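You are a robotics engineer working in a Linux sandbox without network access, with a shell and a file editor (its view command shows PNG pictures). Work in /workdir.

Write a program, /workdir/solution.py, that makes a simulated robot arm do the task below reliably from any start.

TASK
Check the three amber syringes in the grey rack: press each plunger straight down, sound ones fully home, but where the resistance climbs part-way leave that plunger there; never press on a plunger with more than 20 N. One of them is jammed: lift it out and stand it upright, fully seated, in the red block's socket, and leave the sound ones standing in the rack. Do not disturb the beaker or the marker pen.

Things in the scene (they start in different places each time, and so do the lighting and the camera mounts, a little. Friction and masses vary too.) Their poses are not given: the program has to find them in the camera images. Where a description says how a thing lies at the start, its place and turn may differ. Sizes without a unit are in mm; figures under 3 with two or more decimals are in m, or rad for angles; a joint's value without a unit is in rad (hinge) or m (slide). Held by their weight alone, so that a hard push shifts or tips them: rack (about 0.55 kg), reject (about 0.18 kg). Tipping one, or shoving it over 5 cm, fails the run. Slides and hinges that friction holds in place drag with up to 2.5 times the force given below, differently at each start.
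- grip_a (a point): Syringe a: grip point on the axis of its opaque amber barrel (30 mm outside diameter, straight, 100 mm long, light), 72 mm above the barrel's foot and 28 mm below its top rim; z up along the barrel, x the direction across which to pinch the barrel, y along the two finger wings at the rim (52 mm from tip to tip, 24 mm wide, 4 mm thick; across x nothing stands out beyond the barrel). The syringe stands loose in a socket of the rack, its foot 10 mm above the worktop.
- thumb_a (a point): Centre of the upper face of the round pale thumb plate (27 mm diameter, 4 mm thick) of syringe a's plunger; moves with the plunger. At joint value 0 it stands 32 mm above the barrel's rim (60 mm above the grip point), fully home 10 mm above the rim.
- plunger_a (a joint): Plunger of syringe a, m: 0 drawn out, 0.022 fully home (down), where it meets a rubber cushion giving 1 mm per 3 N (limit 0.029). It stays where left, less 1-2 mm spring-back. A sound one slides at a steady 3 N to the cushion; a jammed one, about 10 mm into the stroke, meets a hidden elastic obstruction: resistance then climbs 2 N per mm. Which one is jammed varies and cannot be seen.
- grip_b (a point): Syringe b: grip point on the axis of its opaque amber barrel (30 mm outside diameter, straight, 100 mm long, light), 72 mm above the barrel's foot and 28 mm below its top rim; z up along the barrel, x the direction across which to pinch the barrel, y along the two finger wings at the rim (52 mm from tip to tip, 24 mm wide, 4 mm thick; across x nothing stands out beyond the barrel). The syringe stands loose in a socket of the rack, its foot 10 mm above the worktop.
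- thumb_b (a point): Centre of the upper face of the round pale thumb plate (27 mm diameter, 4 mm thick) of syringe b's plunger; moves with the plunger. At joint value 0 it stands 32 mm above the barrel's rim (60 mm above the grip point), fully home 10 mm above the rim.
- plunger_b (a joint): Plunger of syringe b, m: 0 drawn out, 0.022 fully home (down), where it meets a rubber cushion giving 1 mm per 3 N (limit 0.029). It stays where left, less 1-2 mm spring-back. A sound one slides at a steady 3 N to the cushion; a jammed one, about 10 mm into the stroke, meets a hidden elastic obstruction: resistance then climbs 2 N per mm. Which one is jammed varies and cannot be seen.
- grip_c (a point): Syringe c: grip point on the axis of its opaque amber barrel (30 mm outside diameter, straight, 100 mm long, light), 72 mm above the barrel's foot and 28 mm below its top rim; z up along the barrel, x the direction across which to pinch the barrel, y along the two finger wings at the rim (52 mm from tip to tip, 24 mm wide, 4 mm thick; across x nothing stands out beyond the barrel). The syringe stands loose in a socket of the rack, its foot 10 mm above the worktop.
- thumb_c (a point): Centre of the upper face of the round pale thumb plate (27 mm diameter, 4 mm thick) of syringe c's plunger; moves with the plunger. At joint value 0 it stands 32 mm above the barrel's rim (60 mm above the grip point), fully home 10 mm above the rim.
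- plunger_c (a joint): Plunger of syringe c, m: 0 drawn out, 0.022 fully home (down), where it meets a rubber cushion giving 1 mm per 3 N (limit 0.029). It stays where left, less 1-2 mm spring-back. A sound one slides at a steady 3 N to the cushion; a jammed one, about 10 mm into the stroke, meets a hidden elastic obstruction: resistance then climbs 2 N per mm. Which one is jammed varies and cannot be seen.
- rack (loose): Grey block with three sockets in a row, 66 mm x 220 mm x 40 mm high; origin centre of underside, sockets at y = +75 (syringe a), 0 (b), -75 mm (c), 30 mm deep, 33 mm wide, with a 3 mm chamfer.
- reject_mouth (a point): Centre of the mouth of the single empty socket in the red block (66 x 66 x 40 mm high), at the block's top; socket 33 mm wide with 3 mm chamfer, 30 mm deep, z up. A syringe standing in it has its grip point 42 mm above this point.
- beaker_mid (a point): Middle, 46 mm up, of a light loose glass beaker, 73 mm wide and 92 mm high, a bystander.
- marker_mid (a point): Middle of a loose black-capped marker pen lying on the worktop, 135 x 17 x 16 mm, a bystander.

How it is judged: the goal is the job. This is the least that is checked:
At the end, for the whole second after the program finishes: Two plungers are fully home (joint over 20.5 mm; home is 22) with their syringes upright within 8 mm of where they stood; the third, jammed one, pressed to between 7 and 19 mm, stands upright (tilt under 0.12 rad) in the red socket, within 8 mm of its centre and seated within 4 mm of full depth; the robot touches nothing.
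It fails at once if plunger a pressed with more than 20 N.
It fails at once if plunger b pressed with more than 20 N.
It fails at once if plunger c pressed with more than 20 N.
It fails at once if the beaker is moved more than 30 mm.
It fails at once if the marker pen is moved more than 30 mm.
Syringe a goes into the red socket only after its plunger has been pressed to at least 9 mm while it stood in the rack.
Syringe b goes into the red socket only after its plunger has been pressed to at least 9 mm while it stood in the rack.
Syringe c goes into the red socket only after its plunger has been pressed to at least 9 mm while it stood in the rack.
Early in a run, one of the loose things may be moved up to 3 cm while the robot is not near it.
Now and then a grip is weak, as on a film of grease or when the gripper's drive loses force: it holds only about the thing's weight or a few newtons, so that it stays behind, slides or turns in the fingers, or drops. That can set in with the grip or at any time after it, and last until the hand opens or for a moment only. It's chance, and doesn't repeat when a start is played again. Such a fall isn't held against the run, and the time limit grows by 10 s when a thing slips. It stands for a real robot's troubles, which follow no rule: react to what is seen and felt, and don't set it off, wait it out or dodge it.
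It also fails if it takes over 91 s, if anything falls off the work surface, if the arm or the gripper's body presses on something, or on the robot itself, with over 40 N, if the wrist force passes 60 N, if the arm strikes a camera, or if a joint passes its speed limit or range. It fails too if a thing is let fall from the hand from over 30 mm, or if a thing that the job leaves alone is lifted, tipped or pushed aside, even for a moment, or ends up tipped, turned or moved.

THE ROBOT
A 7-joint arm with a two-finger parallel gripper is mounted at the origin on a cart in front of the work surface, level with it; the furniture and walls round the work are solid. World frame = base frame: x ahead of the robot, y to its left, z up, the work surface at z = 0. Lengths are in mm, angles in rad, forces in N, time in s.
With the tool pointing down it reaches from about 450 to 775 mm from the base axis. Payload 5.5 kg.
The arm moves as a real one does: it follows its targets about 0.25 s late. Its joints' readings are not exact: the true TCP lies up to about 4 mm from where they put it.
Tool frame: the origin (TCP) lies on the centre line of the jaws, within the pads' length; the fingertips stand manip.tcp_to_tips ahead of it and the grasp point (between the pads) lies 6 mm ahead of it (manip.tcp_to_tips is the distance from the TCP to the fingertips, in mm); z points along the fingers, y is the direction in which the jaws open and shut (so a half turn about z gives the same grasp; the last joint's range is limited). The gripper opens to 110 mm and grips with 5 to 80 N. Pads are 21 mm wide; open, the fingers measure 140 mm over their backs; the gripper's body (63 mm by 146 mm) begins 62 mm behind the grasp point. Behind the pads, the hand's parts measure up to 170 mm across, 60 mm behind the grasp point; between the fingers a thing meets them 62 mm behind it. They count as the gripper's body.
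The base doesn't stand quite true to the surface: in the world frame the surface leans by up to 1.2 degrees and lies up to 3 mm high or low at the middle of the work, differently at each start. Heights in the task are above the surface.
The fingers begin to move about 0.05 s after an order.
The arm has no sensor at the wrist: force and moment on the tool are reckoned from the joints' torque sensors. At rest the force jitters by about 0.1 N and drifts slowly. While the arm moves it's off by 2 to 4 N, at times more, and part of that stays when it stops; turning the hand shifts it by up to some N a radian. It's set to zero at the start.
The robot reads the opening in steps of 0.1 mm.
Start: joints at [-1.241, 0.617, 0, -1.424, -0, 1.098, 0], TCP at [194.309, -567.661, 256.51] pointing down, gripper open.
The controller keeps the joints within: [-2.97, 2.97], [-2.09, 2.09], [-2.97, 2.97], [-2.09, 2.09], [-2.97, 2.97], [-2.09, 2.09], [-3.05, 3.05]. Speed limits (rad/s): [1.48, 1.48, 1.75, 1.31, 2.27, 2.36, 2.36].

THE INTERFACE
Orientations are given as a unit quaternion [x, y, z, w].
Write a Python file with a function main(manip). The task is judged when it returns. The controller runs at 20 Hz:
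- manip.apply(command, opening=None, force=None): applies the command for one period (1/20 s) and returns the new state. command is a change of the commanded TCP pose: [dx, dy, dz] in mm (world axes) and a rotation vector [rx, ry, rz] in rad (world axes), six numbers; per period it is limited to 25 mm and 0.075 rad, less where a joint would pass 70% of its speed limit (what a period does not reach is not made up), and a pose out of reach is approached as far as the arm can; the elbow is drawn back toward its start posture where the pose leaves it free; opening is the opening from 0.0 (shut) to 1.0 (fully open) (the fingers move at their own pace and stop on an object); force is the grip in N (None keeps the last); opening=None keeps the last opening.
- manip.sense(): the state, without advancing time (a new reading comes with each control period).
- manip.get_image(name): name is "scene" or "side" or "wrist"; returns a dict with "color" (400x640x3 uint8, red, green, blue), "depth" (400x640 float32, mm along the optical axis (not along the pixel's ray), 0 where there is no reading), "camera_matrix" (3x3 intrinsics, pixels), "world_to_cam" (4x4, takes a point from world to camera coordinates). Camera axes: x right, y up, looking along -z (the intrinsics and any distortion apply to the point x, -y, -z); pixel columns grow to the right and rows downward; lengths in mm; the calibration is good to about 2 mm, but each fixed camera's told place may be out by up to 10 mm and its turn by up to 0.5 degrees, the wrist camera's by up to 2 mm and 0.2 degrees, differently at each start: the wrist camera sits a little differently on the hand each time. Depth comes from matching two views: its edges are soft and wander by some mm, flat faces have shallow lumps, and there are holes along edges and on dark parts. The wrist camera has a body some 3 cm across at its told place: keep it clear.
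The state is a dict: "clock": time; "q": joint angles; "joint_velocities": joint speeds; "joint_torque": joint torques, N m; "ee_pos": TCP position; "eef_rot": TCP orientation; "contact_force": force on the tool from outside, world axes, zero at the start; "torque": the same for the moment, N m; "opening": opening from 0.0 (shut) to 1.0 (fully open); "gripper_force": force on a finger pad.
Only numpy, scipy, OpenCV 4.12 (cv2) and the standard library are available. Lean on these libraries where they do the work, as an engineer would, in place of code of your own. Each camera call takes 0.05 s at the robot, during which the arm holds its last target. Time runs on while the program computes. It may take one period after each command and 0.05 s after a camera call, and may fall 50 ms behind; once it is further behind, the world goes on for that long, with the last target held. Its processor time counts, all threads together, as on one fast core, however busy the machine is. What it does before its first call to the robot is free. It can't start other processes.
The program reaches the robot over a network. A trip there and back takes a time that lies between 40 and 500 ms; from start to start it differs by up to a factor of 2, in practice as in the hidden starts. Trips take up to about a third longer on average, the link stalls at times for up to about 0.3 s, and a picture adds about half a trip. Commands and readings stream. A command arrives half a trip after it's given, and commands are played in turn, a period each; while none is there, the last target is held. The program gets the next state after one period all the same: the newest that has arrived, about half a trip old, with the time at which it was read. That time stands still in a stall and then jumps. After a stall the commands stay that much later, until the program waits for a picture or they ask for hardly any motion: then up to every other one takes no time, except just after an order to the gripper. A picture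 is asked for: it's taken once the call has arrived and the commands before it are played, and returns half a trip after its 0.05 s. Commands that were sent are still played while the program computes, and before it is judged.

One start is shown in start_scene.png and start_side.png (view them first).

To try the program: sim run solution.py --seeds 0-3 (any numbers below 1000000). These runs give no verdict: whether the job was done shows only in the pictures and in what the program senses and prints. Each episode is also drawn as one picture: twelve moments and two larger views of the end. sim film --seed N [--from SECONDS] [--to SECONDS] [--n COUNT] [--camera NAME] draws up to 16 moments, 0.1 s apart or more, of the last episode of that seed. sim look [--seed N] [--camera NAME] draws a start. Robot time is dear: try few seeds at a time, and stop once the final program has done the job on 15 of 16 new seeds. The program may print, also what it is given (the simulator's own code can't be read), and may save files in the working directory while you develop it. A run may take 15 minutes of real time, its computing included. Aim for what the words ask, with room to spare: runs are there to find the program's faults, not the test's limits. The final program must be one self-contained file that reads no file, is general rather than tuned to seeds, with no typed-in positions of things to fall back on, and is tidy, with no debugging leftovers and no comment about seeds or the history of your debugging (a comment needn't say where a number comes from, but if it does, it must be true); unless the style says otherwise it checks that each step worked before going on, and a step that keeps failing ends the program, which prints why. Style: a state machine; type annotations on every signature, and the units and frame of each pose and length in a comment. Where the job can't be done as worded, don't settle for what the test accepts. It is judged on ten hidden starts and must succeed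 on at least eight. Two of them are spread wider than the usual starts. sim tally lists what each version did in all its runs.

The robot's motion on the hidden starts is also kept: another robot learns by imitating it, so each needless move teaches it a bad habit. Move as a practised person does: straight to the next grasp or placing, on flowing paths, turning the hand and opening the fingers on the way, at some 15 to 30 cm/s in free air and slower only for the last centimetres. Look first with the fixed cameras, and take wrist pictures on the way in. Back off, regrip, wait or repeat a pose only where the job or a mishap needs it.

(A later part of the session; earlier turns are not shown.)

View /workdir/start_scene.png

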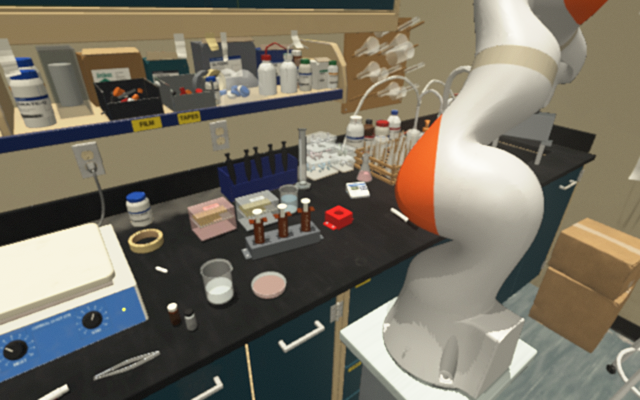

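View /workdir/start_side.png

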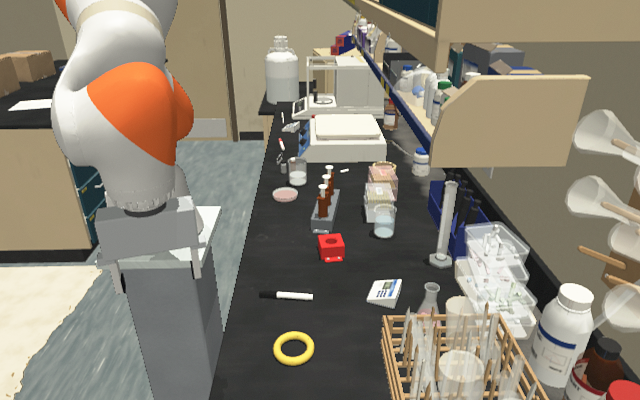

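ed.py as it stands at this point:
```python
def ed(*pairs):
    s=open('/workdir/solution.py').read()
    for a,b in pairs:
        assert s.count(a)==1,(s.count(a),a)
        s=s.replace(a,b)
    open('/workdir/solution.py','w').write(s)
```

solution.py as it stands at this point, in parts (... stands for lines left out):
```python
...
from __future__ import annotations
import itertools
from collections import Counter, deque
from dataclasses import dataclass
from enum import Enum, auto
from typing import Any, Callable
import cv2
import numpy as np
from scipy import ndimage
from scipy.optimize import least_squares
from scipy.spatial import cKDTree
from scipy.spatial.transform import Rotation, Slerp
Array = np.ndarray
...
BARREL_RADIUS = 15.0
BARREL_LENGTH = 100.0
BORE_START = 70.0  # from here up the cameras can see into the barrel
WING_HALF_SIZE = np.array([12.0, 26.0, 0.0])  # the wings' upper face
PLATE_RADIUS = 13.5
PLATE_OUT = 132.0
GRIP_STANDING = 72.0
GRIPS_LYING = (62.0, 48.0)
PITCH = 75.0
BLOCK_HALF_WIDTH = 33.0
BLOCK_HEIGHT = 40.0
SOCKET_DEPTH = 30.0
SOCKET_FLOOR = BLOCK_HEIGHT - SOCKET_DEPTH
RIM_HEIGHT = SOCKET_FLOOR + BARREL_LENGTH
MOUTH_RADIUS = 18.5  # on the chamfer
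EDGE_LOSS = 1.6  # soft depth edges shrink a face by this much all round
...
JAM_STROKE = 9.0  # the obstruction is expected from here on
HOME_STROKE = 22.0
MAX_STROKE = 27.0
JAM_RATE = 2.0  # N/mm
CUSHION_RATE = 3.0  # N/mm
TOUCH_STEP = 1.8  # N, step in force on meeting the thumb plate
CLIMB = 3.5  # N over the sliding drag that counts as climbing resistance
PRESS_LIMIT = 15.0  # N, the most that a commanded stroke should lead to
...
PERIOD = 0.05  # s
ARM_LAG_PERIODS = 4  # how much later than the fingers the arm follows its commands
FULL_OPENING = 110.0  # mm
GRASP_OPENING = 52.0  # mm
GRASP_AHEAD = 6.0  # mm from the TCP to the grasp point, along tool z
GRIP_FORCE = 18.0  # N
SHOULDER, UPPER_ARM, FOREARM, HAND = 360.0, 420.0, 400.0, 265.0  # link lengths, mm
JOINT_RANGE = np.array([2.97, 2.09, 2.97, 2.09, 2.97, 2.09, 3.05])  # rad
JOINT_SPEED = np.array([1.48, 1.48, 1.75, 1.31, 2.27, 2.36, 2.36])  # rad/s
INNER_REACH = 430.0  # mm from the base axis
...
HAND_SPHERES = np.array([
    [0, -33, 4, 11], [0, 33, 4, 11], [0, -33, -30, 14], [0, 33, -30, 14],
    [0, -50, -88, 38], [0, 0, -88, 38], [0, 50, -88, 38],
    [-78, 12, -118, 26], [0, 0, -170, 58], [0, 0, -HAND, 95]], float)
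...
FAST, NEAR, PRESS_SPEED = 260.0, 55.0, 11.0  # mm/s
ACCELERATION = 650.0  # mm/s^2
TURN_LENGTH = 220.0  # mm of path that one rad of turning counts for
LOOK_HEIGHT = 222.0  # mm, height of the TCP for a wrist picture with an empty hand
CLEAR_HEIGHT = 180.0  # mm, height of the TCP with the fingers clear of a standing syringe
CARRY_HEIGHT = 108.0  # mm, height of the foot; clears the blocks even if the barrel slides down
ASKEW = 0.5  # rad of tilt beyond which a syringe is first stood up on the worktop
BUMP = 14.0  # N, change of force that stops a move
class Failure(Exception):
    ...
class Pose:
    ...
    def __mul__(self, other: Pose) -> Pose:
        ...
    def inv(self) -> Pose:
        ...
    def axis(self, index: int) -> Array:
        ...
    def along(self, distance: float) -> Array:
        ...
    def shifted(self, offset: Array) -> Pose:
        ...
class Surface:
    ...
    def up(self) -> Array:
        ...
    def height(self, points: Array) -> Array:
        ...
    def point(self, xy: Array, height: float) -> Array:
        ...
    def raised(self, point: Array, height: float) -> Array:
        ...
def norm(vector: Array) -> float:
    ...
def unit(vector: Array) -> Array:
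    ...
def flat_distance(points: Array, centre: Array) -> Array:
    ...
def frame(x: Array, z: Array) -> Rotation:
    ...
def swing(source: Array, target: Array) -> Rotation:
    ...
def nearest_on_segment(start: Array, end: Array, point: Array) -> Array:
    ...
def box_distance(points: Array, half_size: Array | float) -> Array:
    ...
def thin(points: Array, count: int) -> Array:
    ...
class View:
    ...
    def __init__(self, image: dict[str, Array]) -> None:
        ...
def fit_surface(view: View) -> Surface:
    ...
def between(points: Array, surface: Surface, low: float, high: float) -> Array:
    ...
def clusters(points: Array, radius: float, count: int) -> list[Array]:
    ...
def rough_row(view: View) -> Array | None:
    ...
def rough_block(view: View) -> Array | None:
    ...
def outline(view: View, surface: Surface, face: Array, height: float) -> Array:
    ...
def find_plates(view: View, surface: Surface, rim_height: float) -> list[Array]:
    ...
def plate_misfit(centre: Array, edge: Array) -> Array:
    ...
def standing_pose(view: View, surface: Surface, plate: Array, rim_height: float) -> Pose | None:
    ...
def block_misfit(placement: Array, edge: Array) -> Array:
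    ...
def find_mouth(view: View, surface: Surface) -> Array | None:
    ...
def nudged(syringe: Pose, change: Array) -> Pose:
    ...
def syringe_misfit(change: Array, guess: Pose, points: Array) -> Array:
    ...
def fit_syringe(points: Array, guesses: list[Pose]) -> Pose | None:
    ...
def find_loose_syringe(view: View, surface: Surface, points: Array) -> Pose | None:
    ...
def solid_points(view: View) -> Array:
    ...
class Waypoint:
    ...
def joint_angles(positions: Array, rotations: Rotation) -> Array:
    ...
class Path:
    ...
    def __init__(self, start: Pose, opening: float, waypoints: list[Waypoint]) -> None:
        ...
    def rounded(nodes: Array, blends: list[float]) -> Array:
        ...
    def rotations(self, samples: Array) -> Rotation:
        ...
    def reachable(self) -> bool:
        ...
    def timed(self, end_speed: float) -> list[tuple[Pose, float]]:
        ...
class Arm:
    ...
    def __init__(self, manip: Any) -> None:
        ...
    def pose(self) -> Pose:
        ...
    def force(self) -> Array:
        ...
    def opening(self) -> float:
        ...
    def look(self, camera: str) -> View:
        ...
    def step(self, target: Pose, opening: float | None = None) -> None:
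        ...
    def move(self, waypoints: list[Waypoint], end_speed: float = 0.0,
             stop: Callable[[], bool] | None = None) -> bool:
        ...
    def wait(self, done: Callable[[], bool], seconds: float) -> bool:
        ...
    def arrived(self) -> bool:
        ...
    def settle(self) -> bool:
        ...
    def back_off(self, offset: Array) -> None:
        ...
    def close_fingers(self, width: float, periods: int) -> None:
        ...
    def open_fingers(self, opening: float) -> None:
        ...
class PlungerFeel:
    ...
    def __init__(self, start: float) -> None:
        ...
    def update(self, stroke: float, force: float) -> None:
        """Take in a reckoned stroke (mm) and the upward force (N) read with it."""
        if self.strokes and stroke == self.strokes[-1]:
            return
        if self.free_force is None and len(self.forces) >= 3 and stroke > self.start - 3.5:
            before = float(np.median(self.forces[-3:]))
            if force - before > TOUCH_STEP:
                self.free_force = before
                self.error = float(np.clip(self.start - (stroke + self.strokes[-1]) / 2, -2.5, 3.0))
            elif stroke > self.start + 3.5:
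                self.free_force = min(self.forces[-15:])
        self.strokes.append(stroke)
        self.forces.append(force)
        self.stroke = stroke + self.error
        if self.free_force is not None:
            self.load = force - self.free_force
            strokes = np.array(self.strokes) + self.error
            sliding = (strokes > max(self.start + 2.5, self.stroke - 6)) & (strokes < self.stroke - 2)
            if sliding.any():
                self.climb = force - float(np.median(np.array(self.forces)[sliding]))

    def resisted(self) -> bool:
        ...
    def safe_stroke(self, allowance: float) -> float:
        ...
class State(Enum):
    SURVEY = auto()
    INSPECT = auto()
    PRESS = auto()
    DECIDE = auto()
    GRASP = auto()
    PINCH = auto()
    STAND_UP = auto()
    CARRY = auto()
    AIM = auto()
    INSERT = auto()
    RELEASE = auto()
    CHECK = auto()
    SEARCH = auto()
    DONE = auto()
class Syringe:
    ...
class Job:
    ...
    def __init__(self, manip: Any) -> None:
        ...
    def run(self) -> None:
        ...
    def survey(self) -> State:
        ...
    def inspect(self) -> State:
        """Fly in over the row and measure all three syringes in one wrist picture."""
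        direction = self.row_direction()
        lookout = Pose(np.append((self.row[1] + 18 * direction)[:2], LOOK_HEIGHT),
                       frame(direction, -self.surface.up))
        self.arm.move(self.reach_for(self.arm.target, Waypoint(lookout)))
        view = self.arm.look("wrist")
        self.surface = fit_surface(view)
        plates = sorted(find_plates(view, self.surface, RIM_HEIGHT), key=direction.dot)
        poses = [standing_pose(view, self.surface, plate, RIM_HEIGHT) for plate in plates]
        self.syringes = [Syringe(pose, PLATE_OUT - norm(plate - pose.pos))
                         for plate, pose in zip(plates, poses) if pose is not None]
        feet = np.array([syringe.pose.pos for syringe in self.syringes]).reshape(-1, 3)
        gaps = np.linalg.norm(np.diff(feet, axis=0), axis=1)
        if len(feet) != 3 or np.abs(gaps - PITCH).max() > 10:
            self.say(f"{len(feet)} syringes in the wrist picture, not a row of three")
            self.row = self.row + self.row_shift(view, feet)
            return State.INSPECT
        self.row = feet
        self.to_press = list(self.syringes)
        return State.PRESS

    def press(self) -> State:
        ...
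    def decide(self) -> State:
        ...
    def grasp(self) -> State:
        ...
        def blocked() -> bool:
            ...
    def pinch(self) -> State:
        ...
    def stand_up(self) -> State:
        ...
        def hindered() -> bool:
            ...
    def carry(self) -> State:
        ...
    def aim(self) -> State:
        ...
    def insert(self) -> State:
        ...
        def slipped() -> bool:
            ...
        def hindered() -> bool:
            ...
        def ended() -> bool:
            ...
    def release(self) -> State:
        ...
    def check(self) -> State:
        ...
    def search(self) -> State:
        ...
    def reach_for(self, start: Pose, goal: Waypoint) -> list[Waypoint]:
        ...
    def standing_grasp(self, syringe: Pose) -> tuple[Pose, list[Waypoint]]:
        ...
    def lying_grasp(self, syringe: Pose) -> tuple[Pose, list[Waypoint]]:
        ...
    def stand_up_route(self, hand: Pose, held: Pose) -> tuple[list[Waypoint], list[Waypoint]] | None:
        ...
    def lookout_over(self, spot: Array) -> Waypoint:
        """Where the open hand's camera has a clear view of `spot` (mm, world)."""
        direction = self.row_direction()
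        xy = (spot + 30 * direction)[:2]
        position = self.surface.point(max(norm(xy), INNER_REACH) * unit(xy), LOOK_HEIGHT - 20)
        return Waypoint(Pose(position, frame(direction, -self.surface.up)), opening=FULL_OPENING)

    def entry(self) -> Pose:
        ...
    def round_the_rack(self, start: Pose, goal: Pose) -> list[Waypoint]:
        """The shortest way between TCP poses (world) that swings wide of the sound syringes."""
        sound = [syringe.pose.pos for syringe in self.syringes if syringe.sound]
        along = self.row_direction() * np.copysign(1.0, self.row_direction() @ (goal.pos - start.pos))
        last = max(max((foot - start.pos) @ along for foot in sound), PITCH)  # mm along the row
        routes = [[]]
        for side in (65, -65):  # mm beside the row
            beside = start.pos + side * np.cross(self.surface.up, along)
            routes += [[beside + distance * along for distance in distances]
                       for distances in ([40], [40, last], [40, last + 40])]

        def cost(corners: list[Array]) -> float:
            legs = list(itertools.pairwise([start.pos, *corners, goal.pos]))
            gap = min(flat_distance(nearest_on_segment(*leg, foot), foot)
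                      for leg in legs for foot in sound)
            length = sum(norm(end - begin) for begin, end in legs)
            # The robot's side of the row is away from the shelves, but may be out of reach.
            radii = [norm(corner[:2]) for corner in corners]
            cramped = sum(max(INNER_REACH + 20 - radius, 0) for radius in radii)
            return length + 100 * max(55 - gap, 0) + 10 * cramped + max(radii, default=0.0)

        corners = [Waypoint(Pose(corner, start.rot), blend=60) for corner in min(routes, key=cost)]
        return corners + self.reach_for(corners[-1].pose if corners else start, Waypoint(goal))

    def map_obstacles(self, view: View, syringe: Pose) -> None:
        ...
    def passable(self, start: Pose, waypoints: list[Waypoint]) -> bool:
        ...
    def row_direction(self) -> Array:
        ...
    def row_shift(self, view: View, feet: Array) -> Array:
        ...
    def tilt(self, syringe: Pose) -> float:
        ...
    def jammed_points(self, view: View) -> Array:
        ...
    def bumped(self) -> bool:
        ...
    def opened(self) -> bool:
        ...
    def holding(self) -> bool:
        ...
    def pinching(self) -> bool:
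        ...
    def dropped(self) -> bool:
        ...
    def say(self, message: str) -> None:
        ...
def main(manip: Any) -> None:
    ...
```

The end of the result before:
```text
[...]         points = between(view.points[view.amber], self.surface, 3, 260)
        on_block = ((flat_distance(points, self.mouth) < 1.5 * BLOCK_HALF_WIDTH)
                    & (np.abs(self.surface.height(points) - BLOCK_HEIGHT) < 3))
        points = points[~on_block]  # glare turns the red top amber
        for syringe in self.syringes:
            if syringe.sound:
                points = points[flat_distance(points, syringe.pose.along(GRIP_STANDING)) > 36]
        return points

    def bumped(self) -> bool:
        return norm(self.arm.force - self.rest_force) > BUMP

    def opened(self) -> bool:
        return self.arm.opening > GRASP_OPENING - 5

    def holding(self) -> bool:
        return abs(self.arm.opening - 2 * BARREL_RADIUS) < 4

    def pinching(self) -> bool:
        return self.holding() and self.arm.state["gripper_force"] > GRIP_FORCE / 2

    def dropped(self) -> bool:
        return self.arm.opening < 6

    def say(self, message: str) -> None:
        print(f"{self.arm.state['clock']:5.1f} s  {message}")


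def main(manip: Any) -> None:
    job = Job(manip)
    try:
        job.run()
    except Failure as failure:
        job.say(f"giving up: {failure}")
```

```bash
cd /workdir; python3 - <<'E'
from ed import ed
ed(("""                self.error = float(np.clip(self.start - (stroke + self.strokes[-1]) / 2, -2.5, 3.0))
""","""                # The least error that puts the touch between the last two readings.
                error = np.clip(0.0, self.start - stroke, self.start - self.strokes[-1])
                self.error = float(np.clip(error, -2.5, 3.0))
"""),
("""            sliding = (strokes > max(self.start + 2.5, self.stroke - 6)) & (strokes < self.stroke - 2)
""","""            first = max(self.start + 2.5, self.stroke - 6)  # mm
            sliding = (strokes > first) & (strokes < self.stroke - 2)
"""),
("""        along = self.row_direction() * np.copysign(1.0, self.row_direction() @ (goal.pos - start.pos))
""","""        direction = self.row_direction()
        along = direction * np.copysign(1.0, direction @ (goal.pos - start.pos))
"""))
E
sim run solution.py --seeds 100-107 | grep -v printed
```

```text
seed 100: ran (26.74 s)
  peaks (forces smoothed over 0.04 s; joint_speed as a share of its limit): {'wrist_N': 13.25, 'joint_speed': 0.43}
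      7.3 s  plunger jammed at 12.1 mm, 8.9 N
     12.1 s  plunger home at 24.0 mm, 11.4 N
     16.9 s  plunger home at 23.7 mm, 10.9 N
     25.3 s  done: the jammed syringe stands 30.4 mm deep in the red socket, its top 2.1 mm off the socket's axis
seed 101: ran (27.2 s)
  peaks (forces smoothed over 0.04 s; joint_speed as a share of its limit): {'wrist_N': 10.59, 'joint_speed': 0.36}
      9.9 s  plunger home at 23.6 mm, 9.0 N
     13.0 s  plunger jammed at 12.2 mm, 6.6 N
     17.4 s  plunger home at 23.6 mm, 9.2 N
     25.8 s  done: the jammed syringe stands 30.0 mm deep in the red socket, its top 0.9 mm off the socket's axis
seed 102: ran (25.48 s)
  peaks (forces smoothed over 0.04 s; joint_speed as a share of its limit): {'wrist_N': 11.98, 'joint_speed': 0.41}
      7.0 s  plunger jammed at 11.8 mm, 8.6 N
     11.5 s  plunger home at 23.4 mm, 10.6 N
     15.7 s  plunger home at 23.4 mm, 10.2 N
     24.1 s  done: the jammed syringe stands 29.6 mm deep in the red socket, its top 1.2 mm off the socket's axis
seed 103: ran (25.59 s)
  peaks (forces smoothed over 0.04 s; joint_speed as a share of its limit): {'wrist_N': 11.11, 'joint_speed': 0.37}
      9.2 s  plunger home at 23.3 mm, 8.7 N
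     13.8 s  plunger home at 23.5 mm, 7.0 N
     16.6 s  plunger jammed at 11.9 mm, 7.5 N
     24.2 s  done: the jammed syringe stands 29.6 mm deep in the red socket, its top 1.1 mm off the socket's axis
seed 104: ran (25.49 s)
  peaks (forces smoothed over 0.04 s; joint_speed as a share of its limit): {'wrist_N': 11.22, 'joint_speed': 0.35}
      8.8 s  plunger home at 23.9 mm, 9.1 N
     11.5 s  plunger jammed at 12.1 mm, 7.8 N
     16.0 s  plunger home at 23.7 mm, 11.2 N
     24.1 s  done: the jammed syringe stands 30.2 mm deep in the red socket, its top 1.7 mm off the socket's axis
seed 105: ran (26.96 s)
  peaks (forces smoothed over 0.04 s; joint_speed as a share of its limit): {'wrist_N': 12.92, 'joint_speed': 0.44}
      9.1 s  plunger home at 23.5 mm, 10.2 N
     12.2 s  plunger jammed at 12.4 mm, 9.8 N
     16.8 s  plunger home at 23.7 mm, 10.0 N
     25.6 s  done: the jammed syringe stands 30.0 mm deep in the red socket, its top 1.0 mm off the socket's axis
seed 106: ran (24.26 s)
  peaks (forces smoothed over 0.04 s; joint_speed as a share of its limit): {'wrist_N': 12.69, 'joint_speed': 0.37}
      8.7 s  plunger home at 23.4 mm, 7.5 N
     12.9 s  plunger home at 23.3 mm, 6.8 N
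     15.9 s  plunger jammed at 12.1 mm, 9.2 N
     22.9 s  done: the jammed syringe stands 30.0 mm deep in the red socket, its top 1.4 mm off the socket's axis
seed 107: ran (24.05 s)
  peaks (forces smoothed over 0.04 s; joint_speed as a share of its limit): {'wrist_N': 9.84, 'joint_speed': 0.35}
      8.2 s  plunger home at 23.2 mm, 8.1 N
     12.5 s  plunger home at 23.5 mm, 8.8 N
     15.5 s  plunger jammed at 12.3 mm, 7.1 N
     22.7 s  done: the jammed syringe stands 30.1 mm deep in the red socket, its top 1.6 mm off the socket's axis
seed 100 drawn, picture: /workdir/pics/film_44_100.png
seed 101 drawn, picture: /workdir/pics/film_44_101.png
seed 102 drawn, picture: /workdir/pics/film_44_102.png
seed 103 drawn, picture: /workdir/pics/film_44_103.png
seed 104 drawn, picture: /workdir/pics/film_44_104.png
seed 105 drawn, picture: /workdir/pics/film_44_105.png
seed 106 drawn, picture: /workdir/pics/film_44_106.png
seed 107 drawn, picture: /workdir/pics/film_44_107.png
8 run
```

```bash
cd /workdir; sim run solution.py --seeds 108-115 | grep -v printed; python3 - <<'E'
import cv2,glob,numpy as np
ims=[cv2.putText(cv2.resize(cv2.imread(glob.glob(f'pics/film_*_{s}.png')[0])[800:1060,800:1100],(480,416)),str(s),(5,25),0,.8,(0,255,0),2) for s in range(100,116)]
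cv2.imwrite('pics/ends.png',np.vstack([np.hstack(ims[i:i+4]) for i in range(0,16,4)]))
E
sim tally
```

View /workdir/pics/ends.png

```text
seed 108: ran (25.97 s)
  peaks (forces smoothed over 0.04 s; joint_speed as a share of its limit): {'wrist_N': 12.86, 'joint_speed': 0.35}
      8.8 s  plunger home at 22.7 mm, 7.8 N
     13.6 s  plunger home at 23.5 mm, 12.0 N
     16.5 s  plunger jammed at 11.6 mm, 11.6 N
     24.6 s  done: the jammed syringe stands 29.4 mm deep in the red socket, its top 1.3 mm off the socket's axis
seed 109: ran (27.92 s)
  peaks (forces smoothed over 0.04 s; joint_speed as a share of its limit): {'wrist_N': 10.75, 'joint_speed': 0.5}
      8.0 s  plunger jammed at 12.0 mm, 9.9 N
     12.8 s  plunger home at 23.4 mm, 7.5 N
     17.6 s  plunger home at 23.8 mm, 8.4 N
     26.5 s  done: the jammed syringe stands 29.8 mm deep in the red socket, its top 0.8 mm off the socket's axis
seed 110: ran (27.38 s)
  peaks (forces smoothed over 0.04 s; joint_speed as a share of its limit): {'wrist_N': 11.68, 'joint_speed': 0.43}
      7.8 s  plunger jammed at 12.3 mm, 7.2 N
     12.7 s  plunger home at 24.3 mm, 10.0 N
     17.2 s  plunger home at 23.8 mm, 9.0 N
     26.0 s  done: the jammed syringe stands 30.3 mm deep in the red socket, its top 1.9 mm off the socket's axis
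seed 111: ran (27.47 s)
  peaks (forces smoothed over 0.04 s; joint_speed as a share of its limit): {'wrist_N': 12.05, 'joint_speed': 0.34}
      8.0 s  plunger home at 23.3 mm, 10.3 N
     10.9 s  plunger jammed at 11.8 mm, 9.5 N
     15.1 s  plunger home at 23.4 mm, 8.2 N
     21.6 s  the barrel was stopped 25 mm short of its seat
     26.1 s  done: the jammed syringe stands 29.0 mm deep in the red socket, its top 1.1 mm off the socket's axis
seed 112: ran (25.87 s)
  peaks (forces smoothed over 0.04 s; joint_speed as a share of its limit): {'wrist_N': 9.78, 'joint_speed': 0.36}
      8.9 s  plunger home at 23.5 mm, 8.3 N
     11.8 s  plunger jammed at 12.2 mm, 6.9 N
     16.5 s  plunger home at 23.9 mm, 10.7 N
     24.5 s  done: the jammed syringe stands 29.8 mm deep in the red socket, its top 1.4 mm off the socket's axis
seed 113: ran (25.14 s)
  peaks (forces smoothed over 0.04 s; joint_speed as a share of its limit): {'wrist_N': 11.18, 'joint_speed': 0.36}
      6.8 s  plunger jammed at 12.4 mm, 7.8 N
     11.3 s  plunger home at 24.1 mm, 7.2 N
     15.9 s  plunger home at 24.2 mm, 8.2 N
     23.8 s  done: the jammed syringe stands 30.6 mm deep in the red socket, its top 2.0 mm off the socket's axis
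seed 114: ran (25.26 s)
  peaks (forces smoothed over 0.04 s; joint_speed as a share of its limit): {'wrist_N': 12.95, 'joint_speed': 0.35}
      8.9 s  plunger home at 23.9 mm, 8.4 N
     13.5 s  plunger home at 23.7 mm, 8.1 N
     16.5 s  plunger jammed at 12.2 mm, 10.4 N
     23.9 s  done: the jammed syringe stands 30.2 mm deep in the red socket, its top 1.4 mm off the socket's axis
seed 115: ran (24.9 s)
  peaks (forces smoothed over 0.04 s; joint_speed as a share of its limit): {'wrist_N': 9.78, 'joint_speed': 0.35}
      8.3 s  plunger home at 23.6 mm, 8.2 N
     11.1 s  plunger jammed at 12.0 mm, 7.1 N
     15.7 s  plunger home at 23.9 mm, 8.5 N
     23.5 s  done: the jammed syringe stands 30.5 mm deep in the red socket, its top 1.6 mm off the socket's axis
seed 108 drawn, picture: /workdir/pics/film_52_108.png
seed 109 drawn, picture: /workdir/pics/film_52_109.png
seed 110 drawn, picture: /workdir/pics/film_52_110.png
seed 111 drawn, picture: /workdir/pics/film_52_111.png
seed 112 drawn, picture: /workdir/pics/film_52_112.png
seed 113 drawn, picture: /workdir/pics/film_52_113.png
seed 114 drawn, picture: /workdir/pics/film_52_114.png
seed 115 drawn, picture: /workdir/pics/film_52_115.png
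8 run
version 1, probe.py: 6 runs, on seeds 0-5; peak wrist force 0 N, highest fall 0 mm, largest shift of a thing to be left alone 0 mm
version 2, explore.py: 2 runs, on seeds 0-1; peak wrist force 34 N, highest fall 0 mm, largest shift of a thing to be left alone 497 mm
version 3, dev.py: 4 runs, on seeds 0-3; peak wrist force 13 N, highest fall 1 mm, largest shift of a thing to be left alone 536 mm
version 4, devi.py: 4 runs, on seeds 0-3; peak wrist force 35 N, highest fall 62 mm, largest shift of a thing to be left alone 536 mm
version 5, devi.py: 4 runs, on seeds 0,3-5; peak wrist force 13 N, highest fall 71 mm, largest shift of a thing to be left alone 473 mm
version 6, devp.py: 8 runs, on seeds 10-17; peak wrist force 13 N, highest fall 1 mm, largest shift of a thing to be left alone 334 mm
version 7, devi.py: 3 runs, on seeds 1,4,17; peak wrist force 34 N, highest fall 81 mm, largest shift of a thing to be left alone 518 mm
version 8, devi.py: 3 runs, on seeds 1,4,17; peak wrist force 13 N, highest fall 79 mm, largest shift of a thing to be left alone 438 mm
version 9, devi.py: 2 runs, on seeds 1,4; peak wrist force 14 N, highest fall 72 mm, largest shift of a thing to be left alone 537 mm
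version 10, solution.py as it stands: 16 runs, on seeds 100-115; peak wrist force 13 N, highest fall 1 mm, largest shift of a thing to be left alone 433 mm
```

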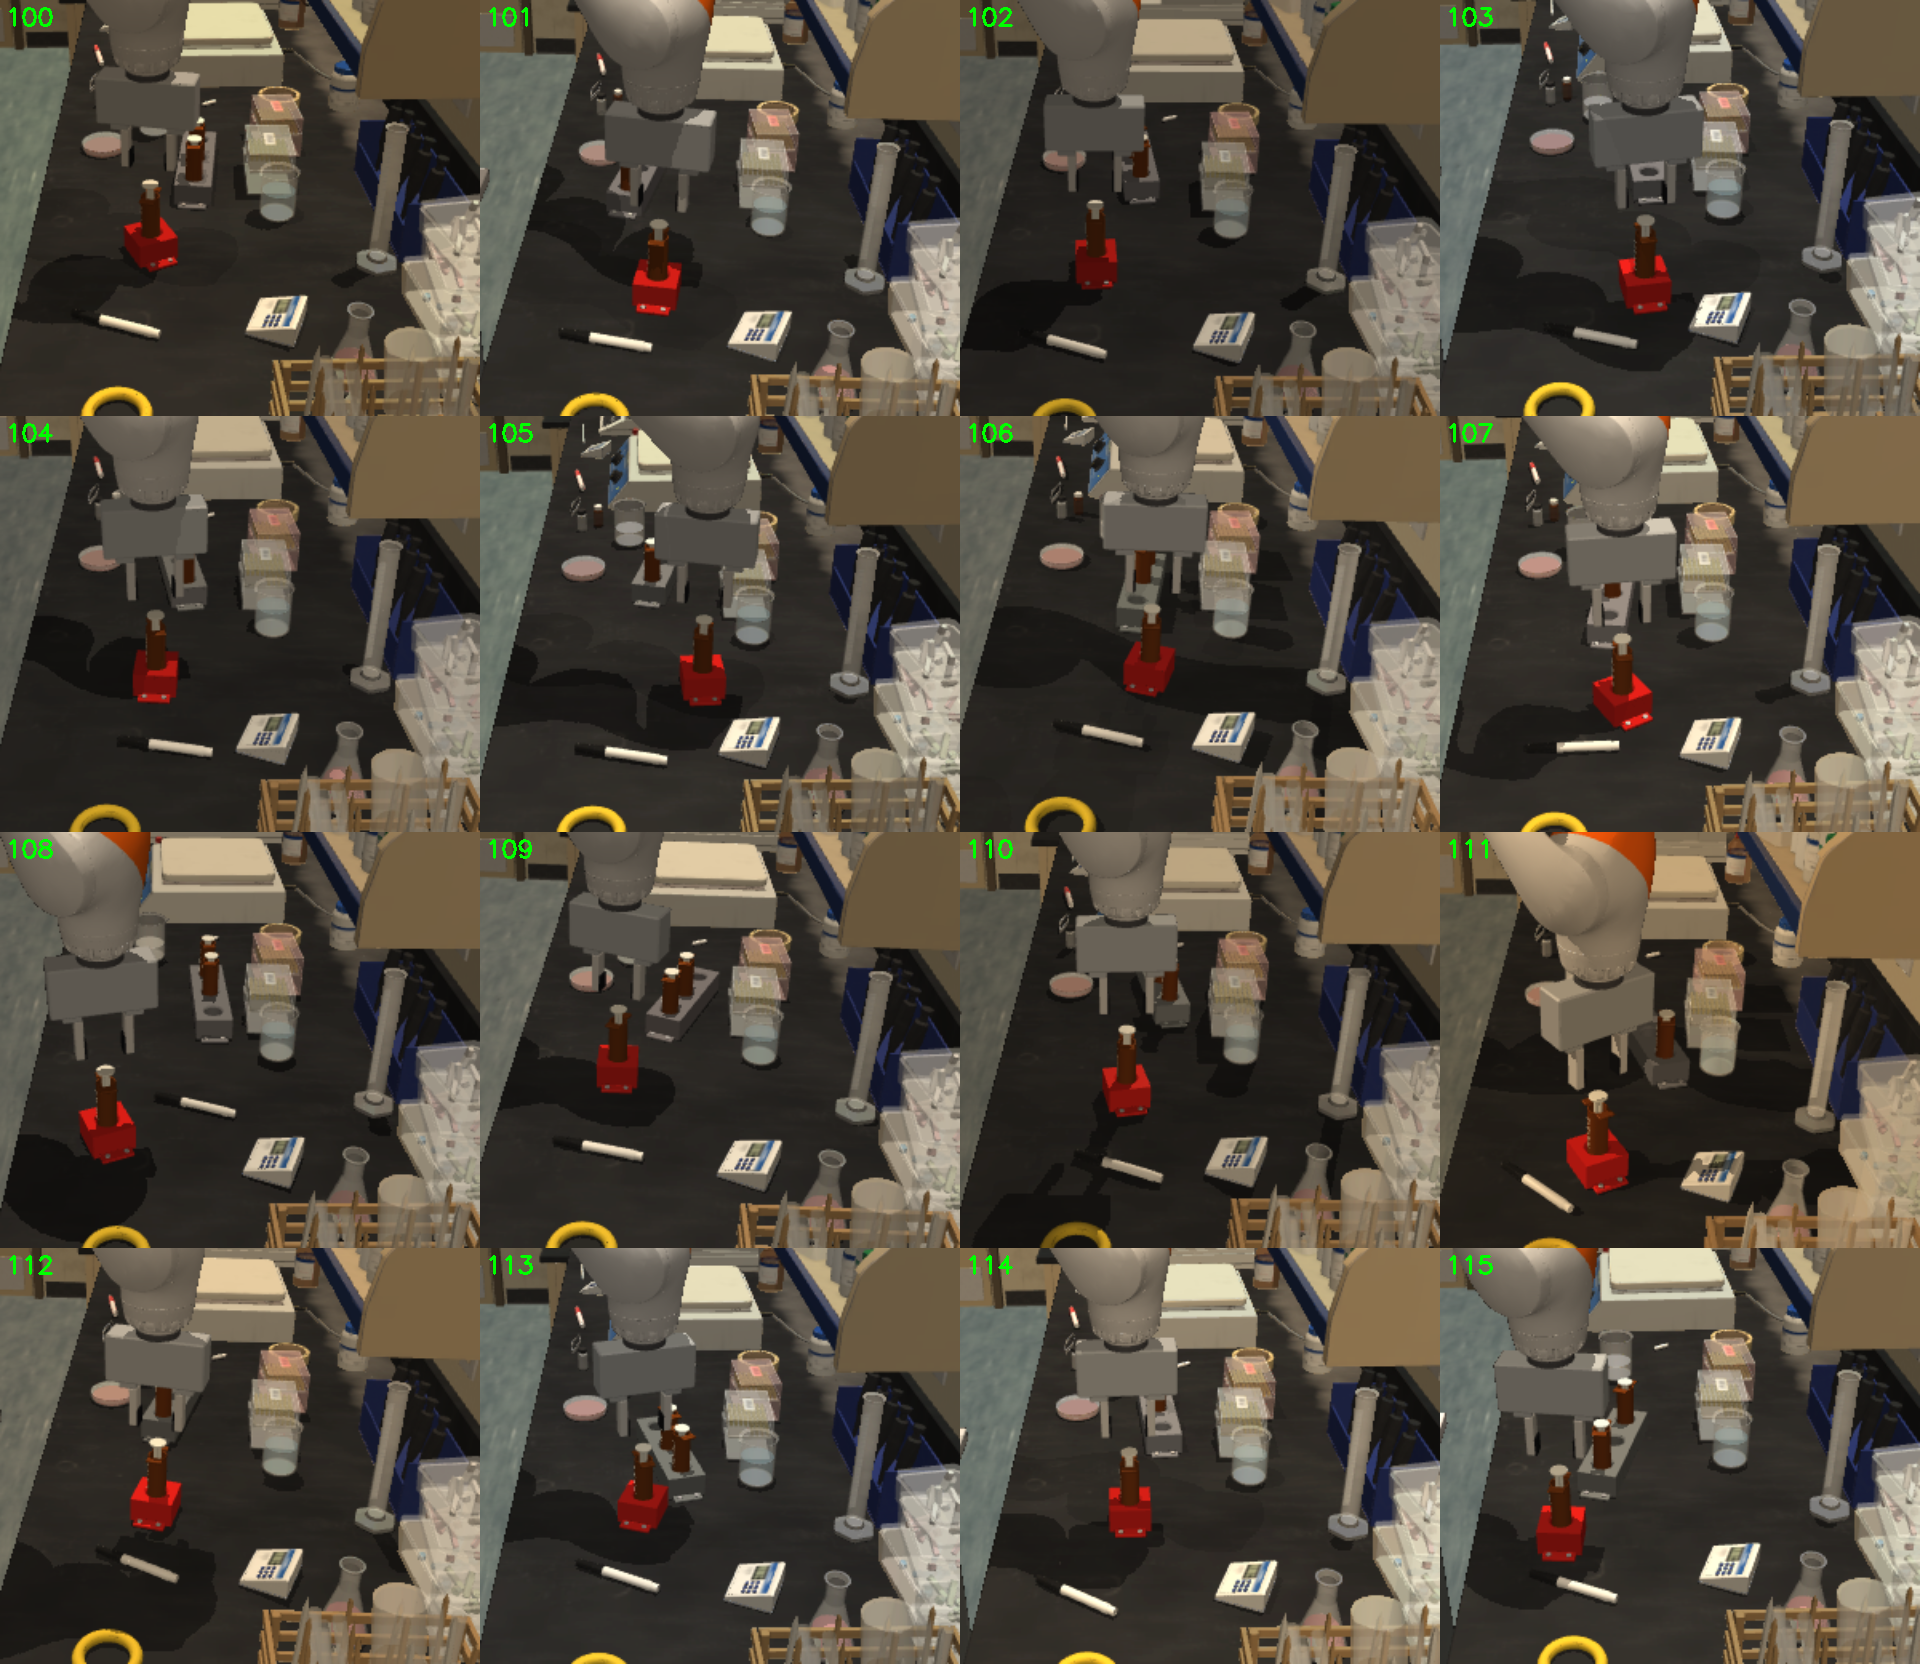

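```bash
cd /workdir; p=$(sim film --seed 111 --from 18.5 --to 25 --n 16 --camera wrist | awk '{print $2}'); cp $p pics/p111.png
python3 -c "
from math import dist
print('v3 seed 1 jammed->socket',dist((552.1,260.1),(570.8,-274.8)),'tally 536')
print('v5 seed 4',dist((564,225),(491,-240.7)),'tally 473')
print('v6 seed 10',dist((539,150),(437.4,-166.6)),'tally 334')"
grep -n -i -E "seed|debug|pickle|open\(" solution.py
```

View /workdir/pics/p111.png

```text
v3 seed 1 jammed->socket 535.2267743676507 tally 536
v5 seed 4 471.38677325525373 tally 473
v6 seed 10 332.50281201818433 tally 334
```

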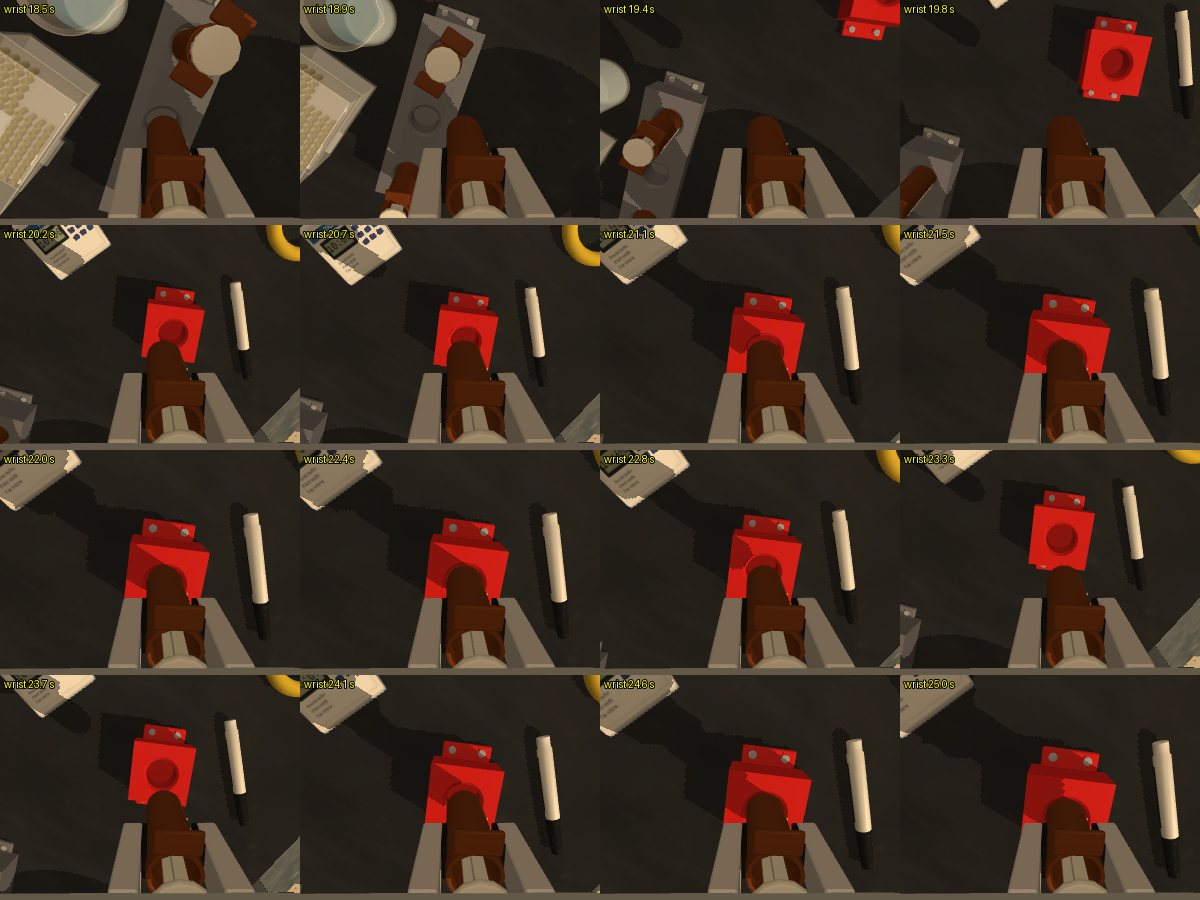

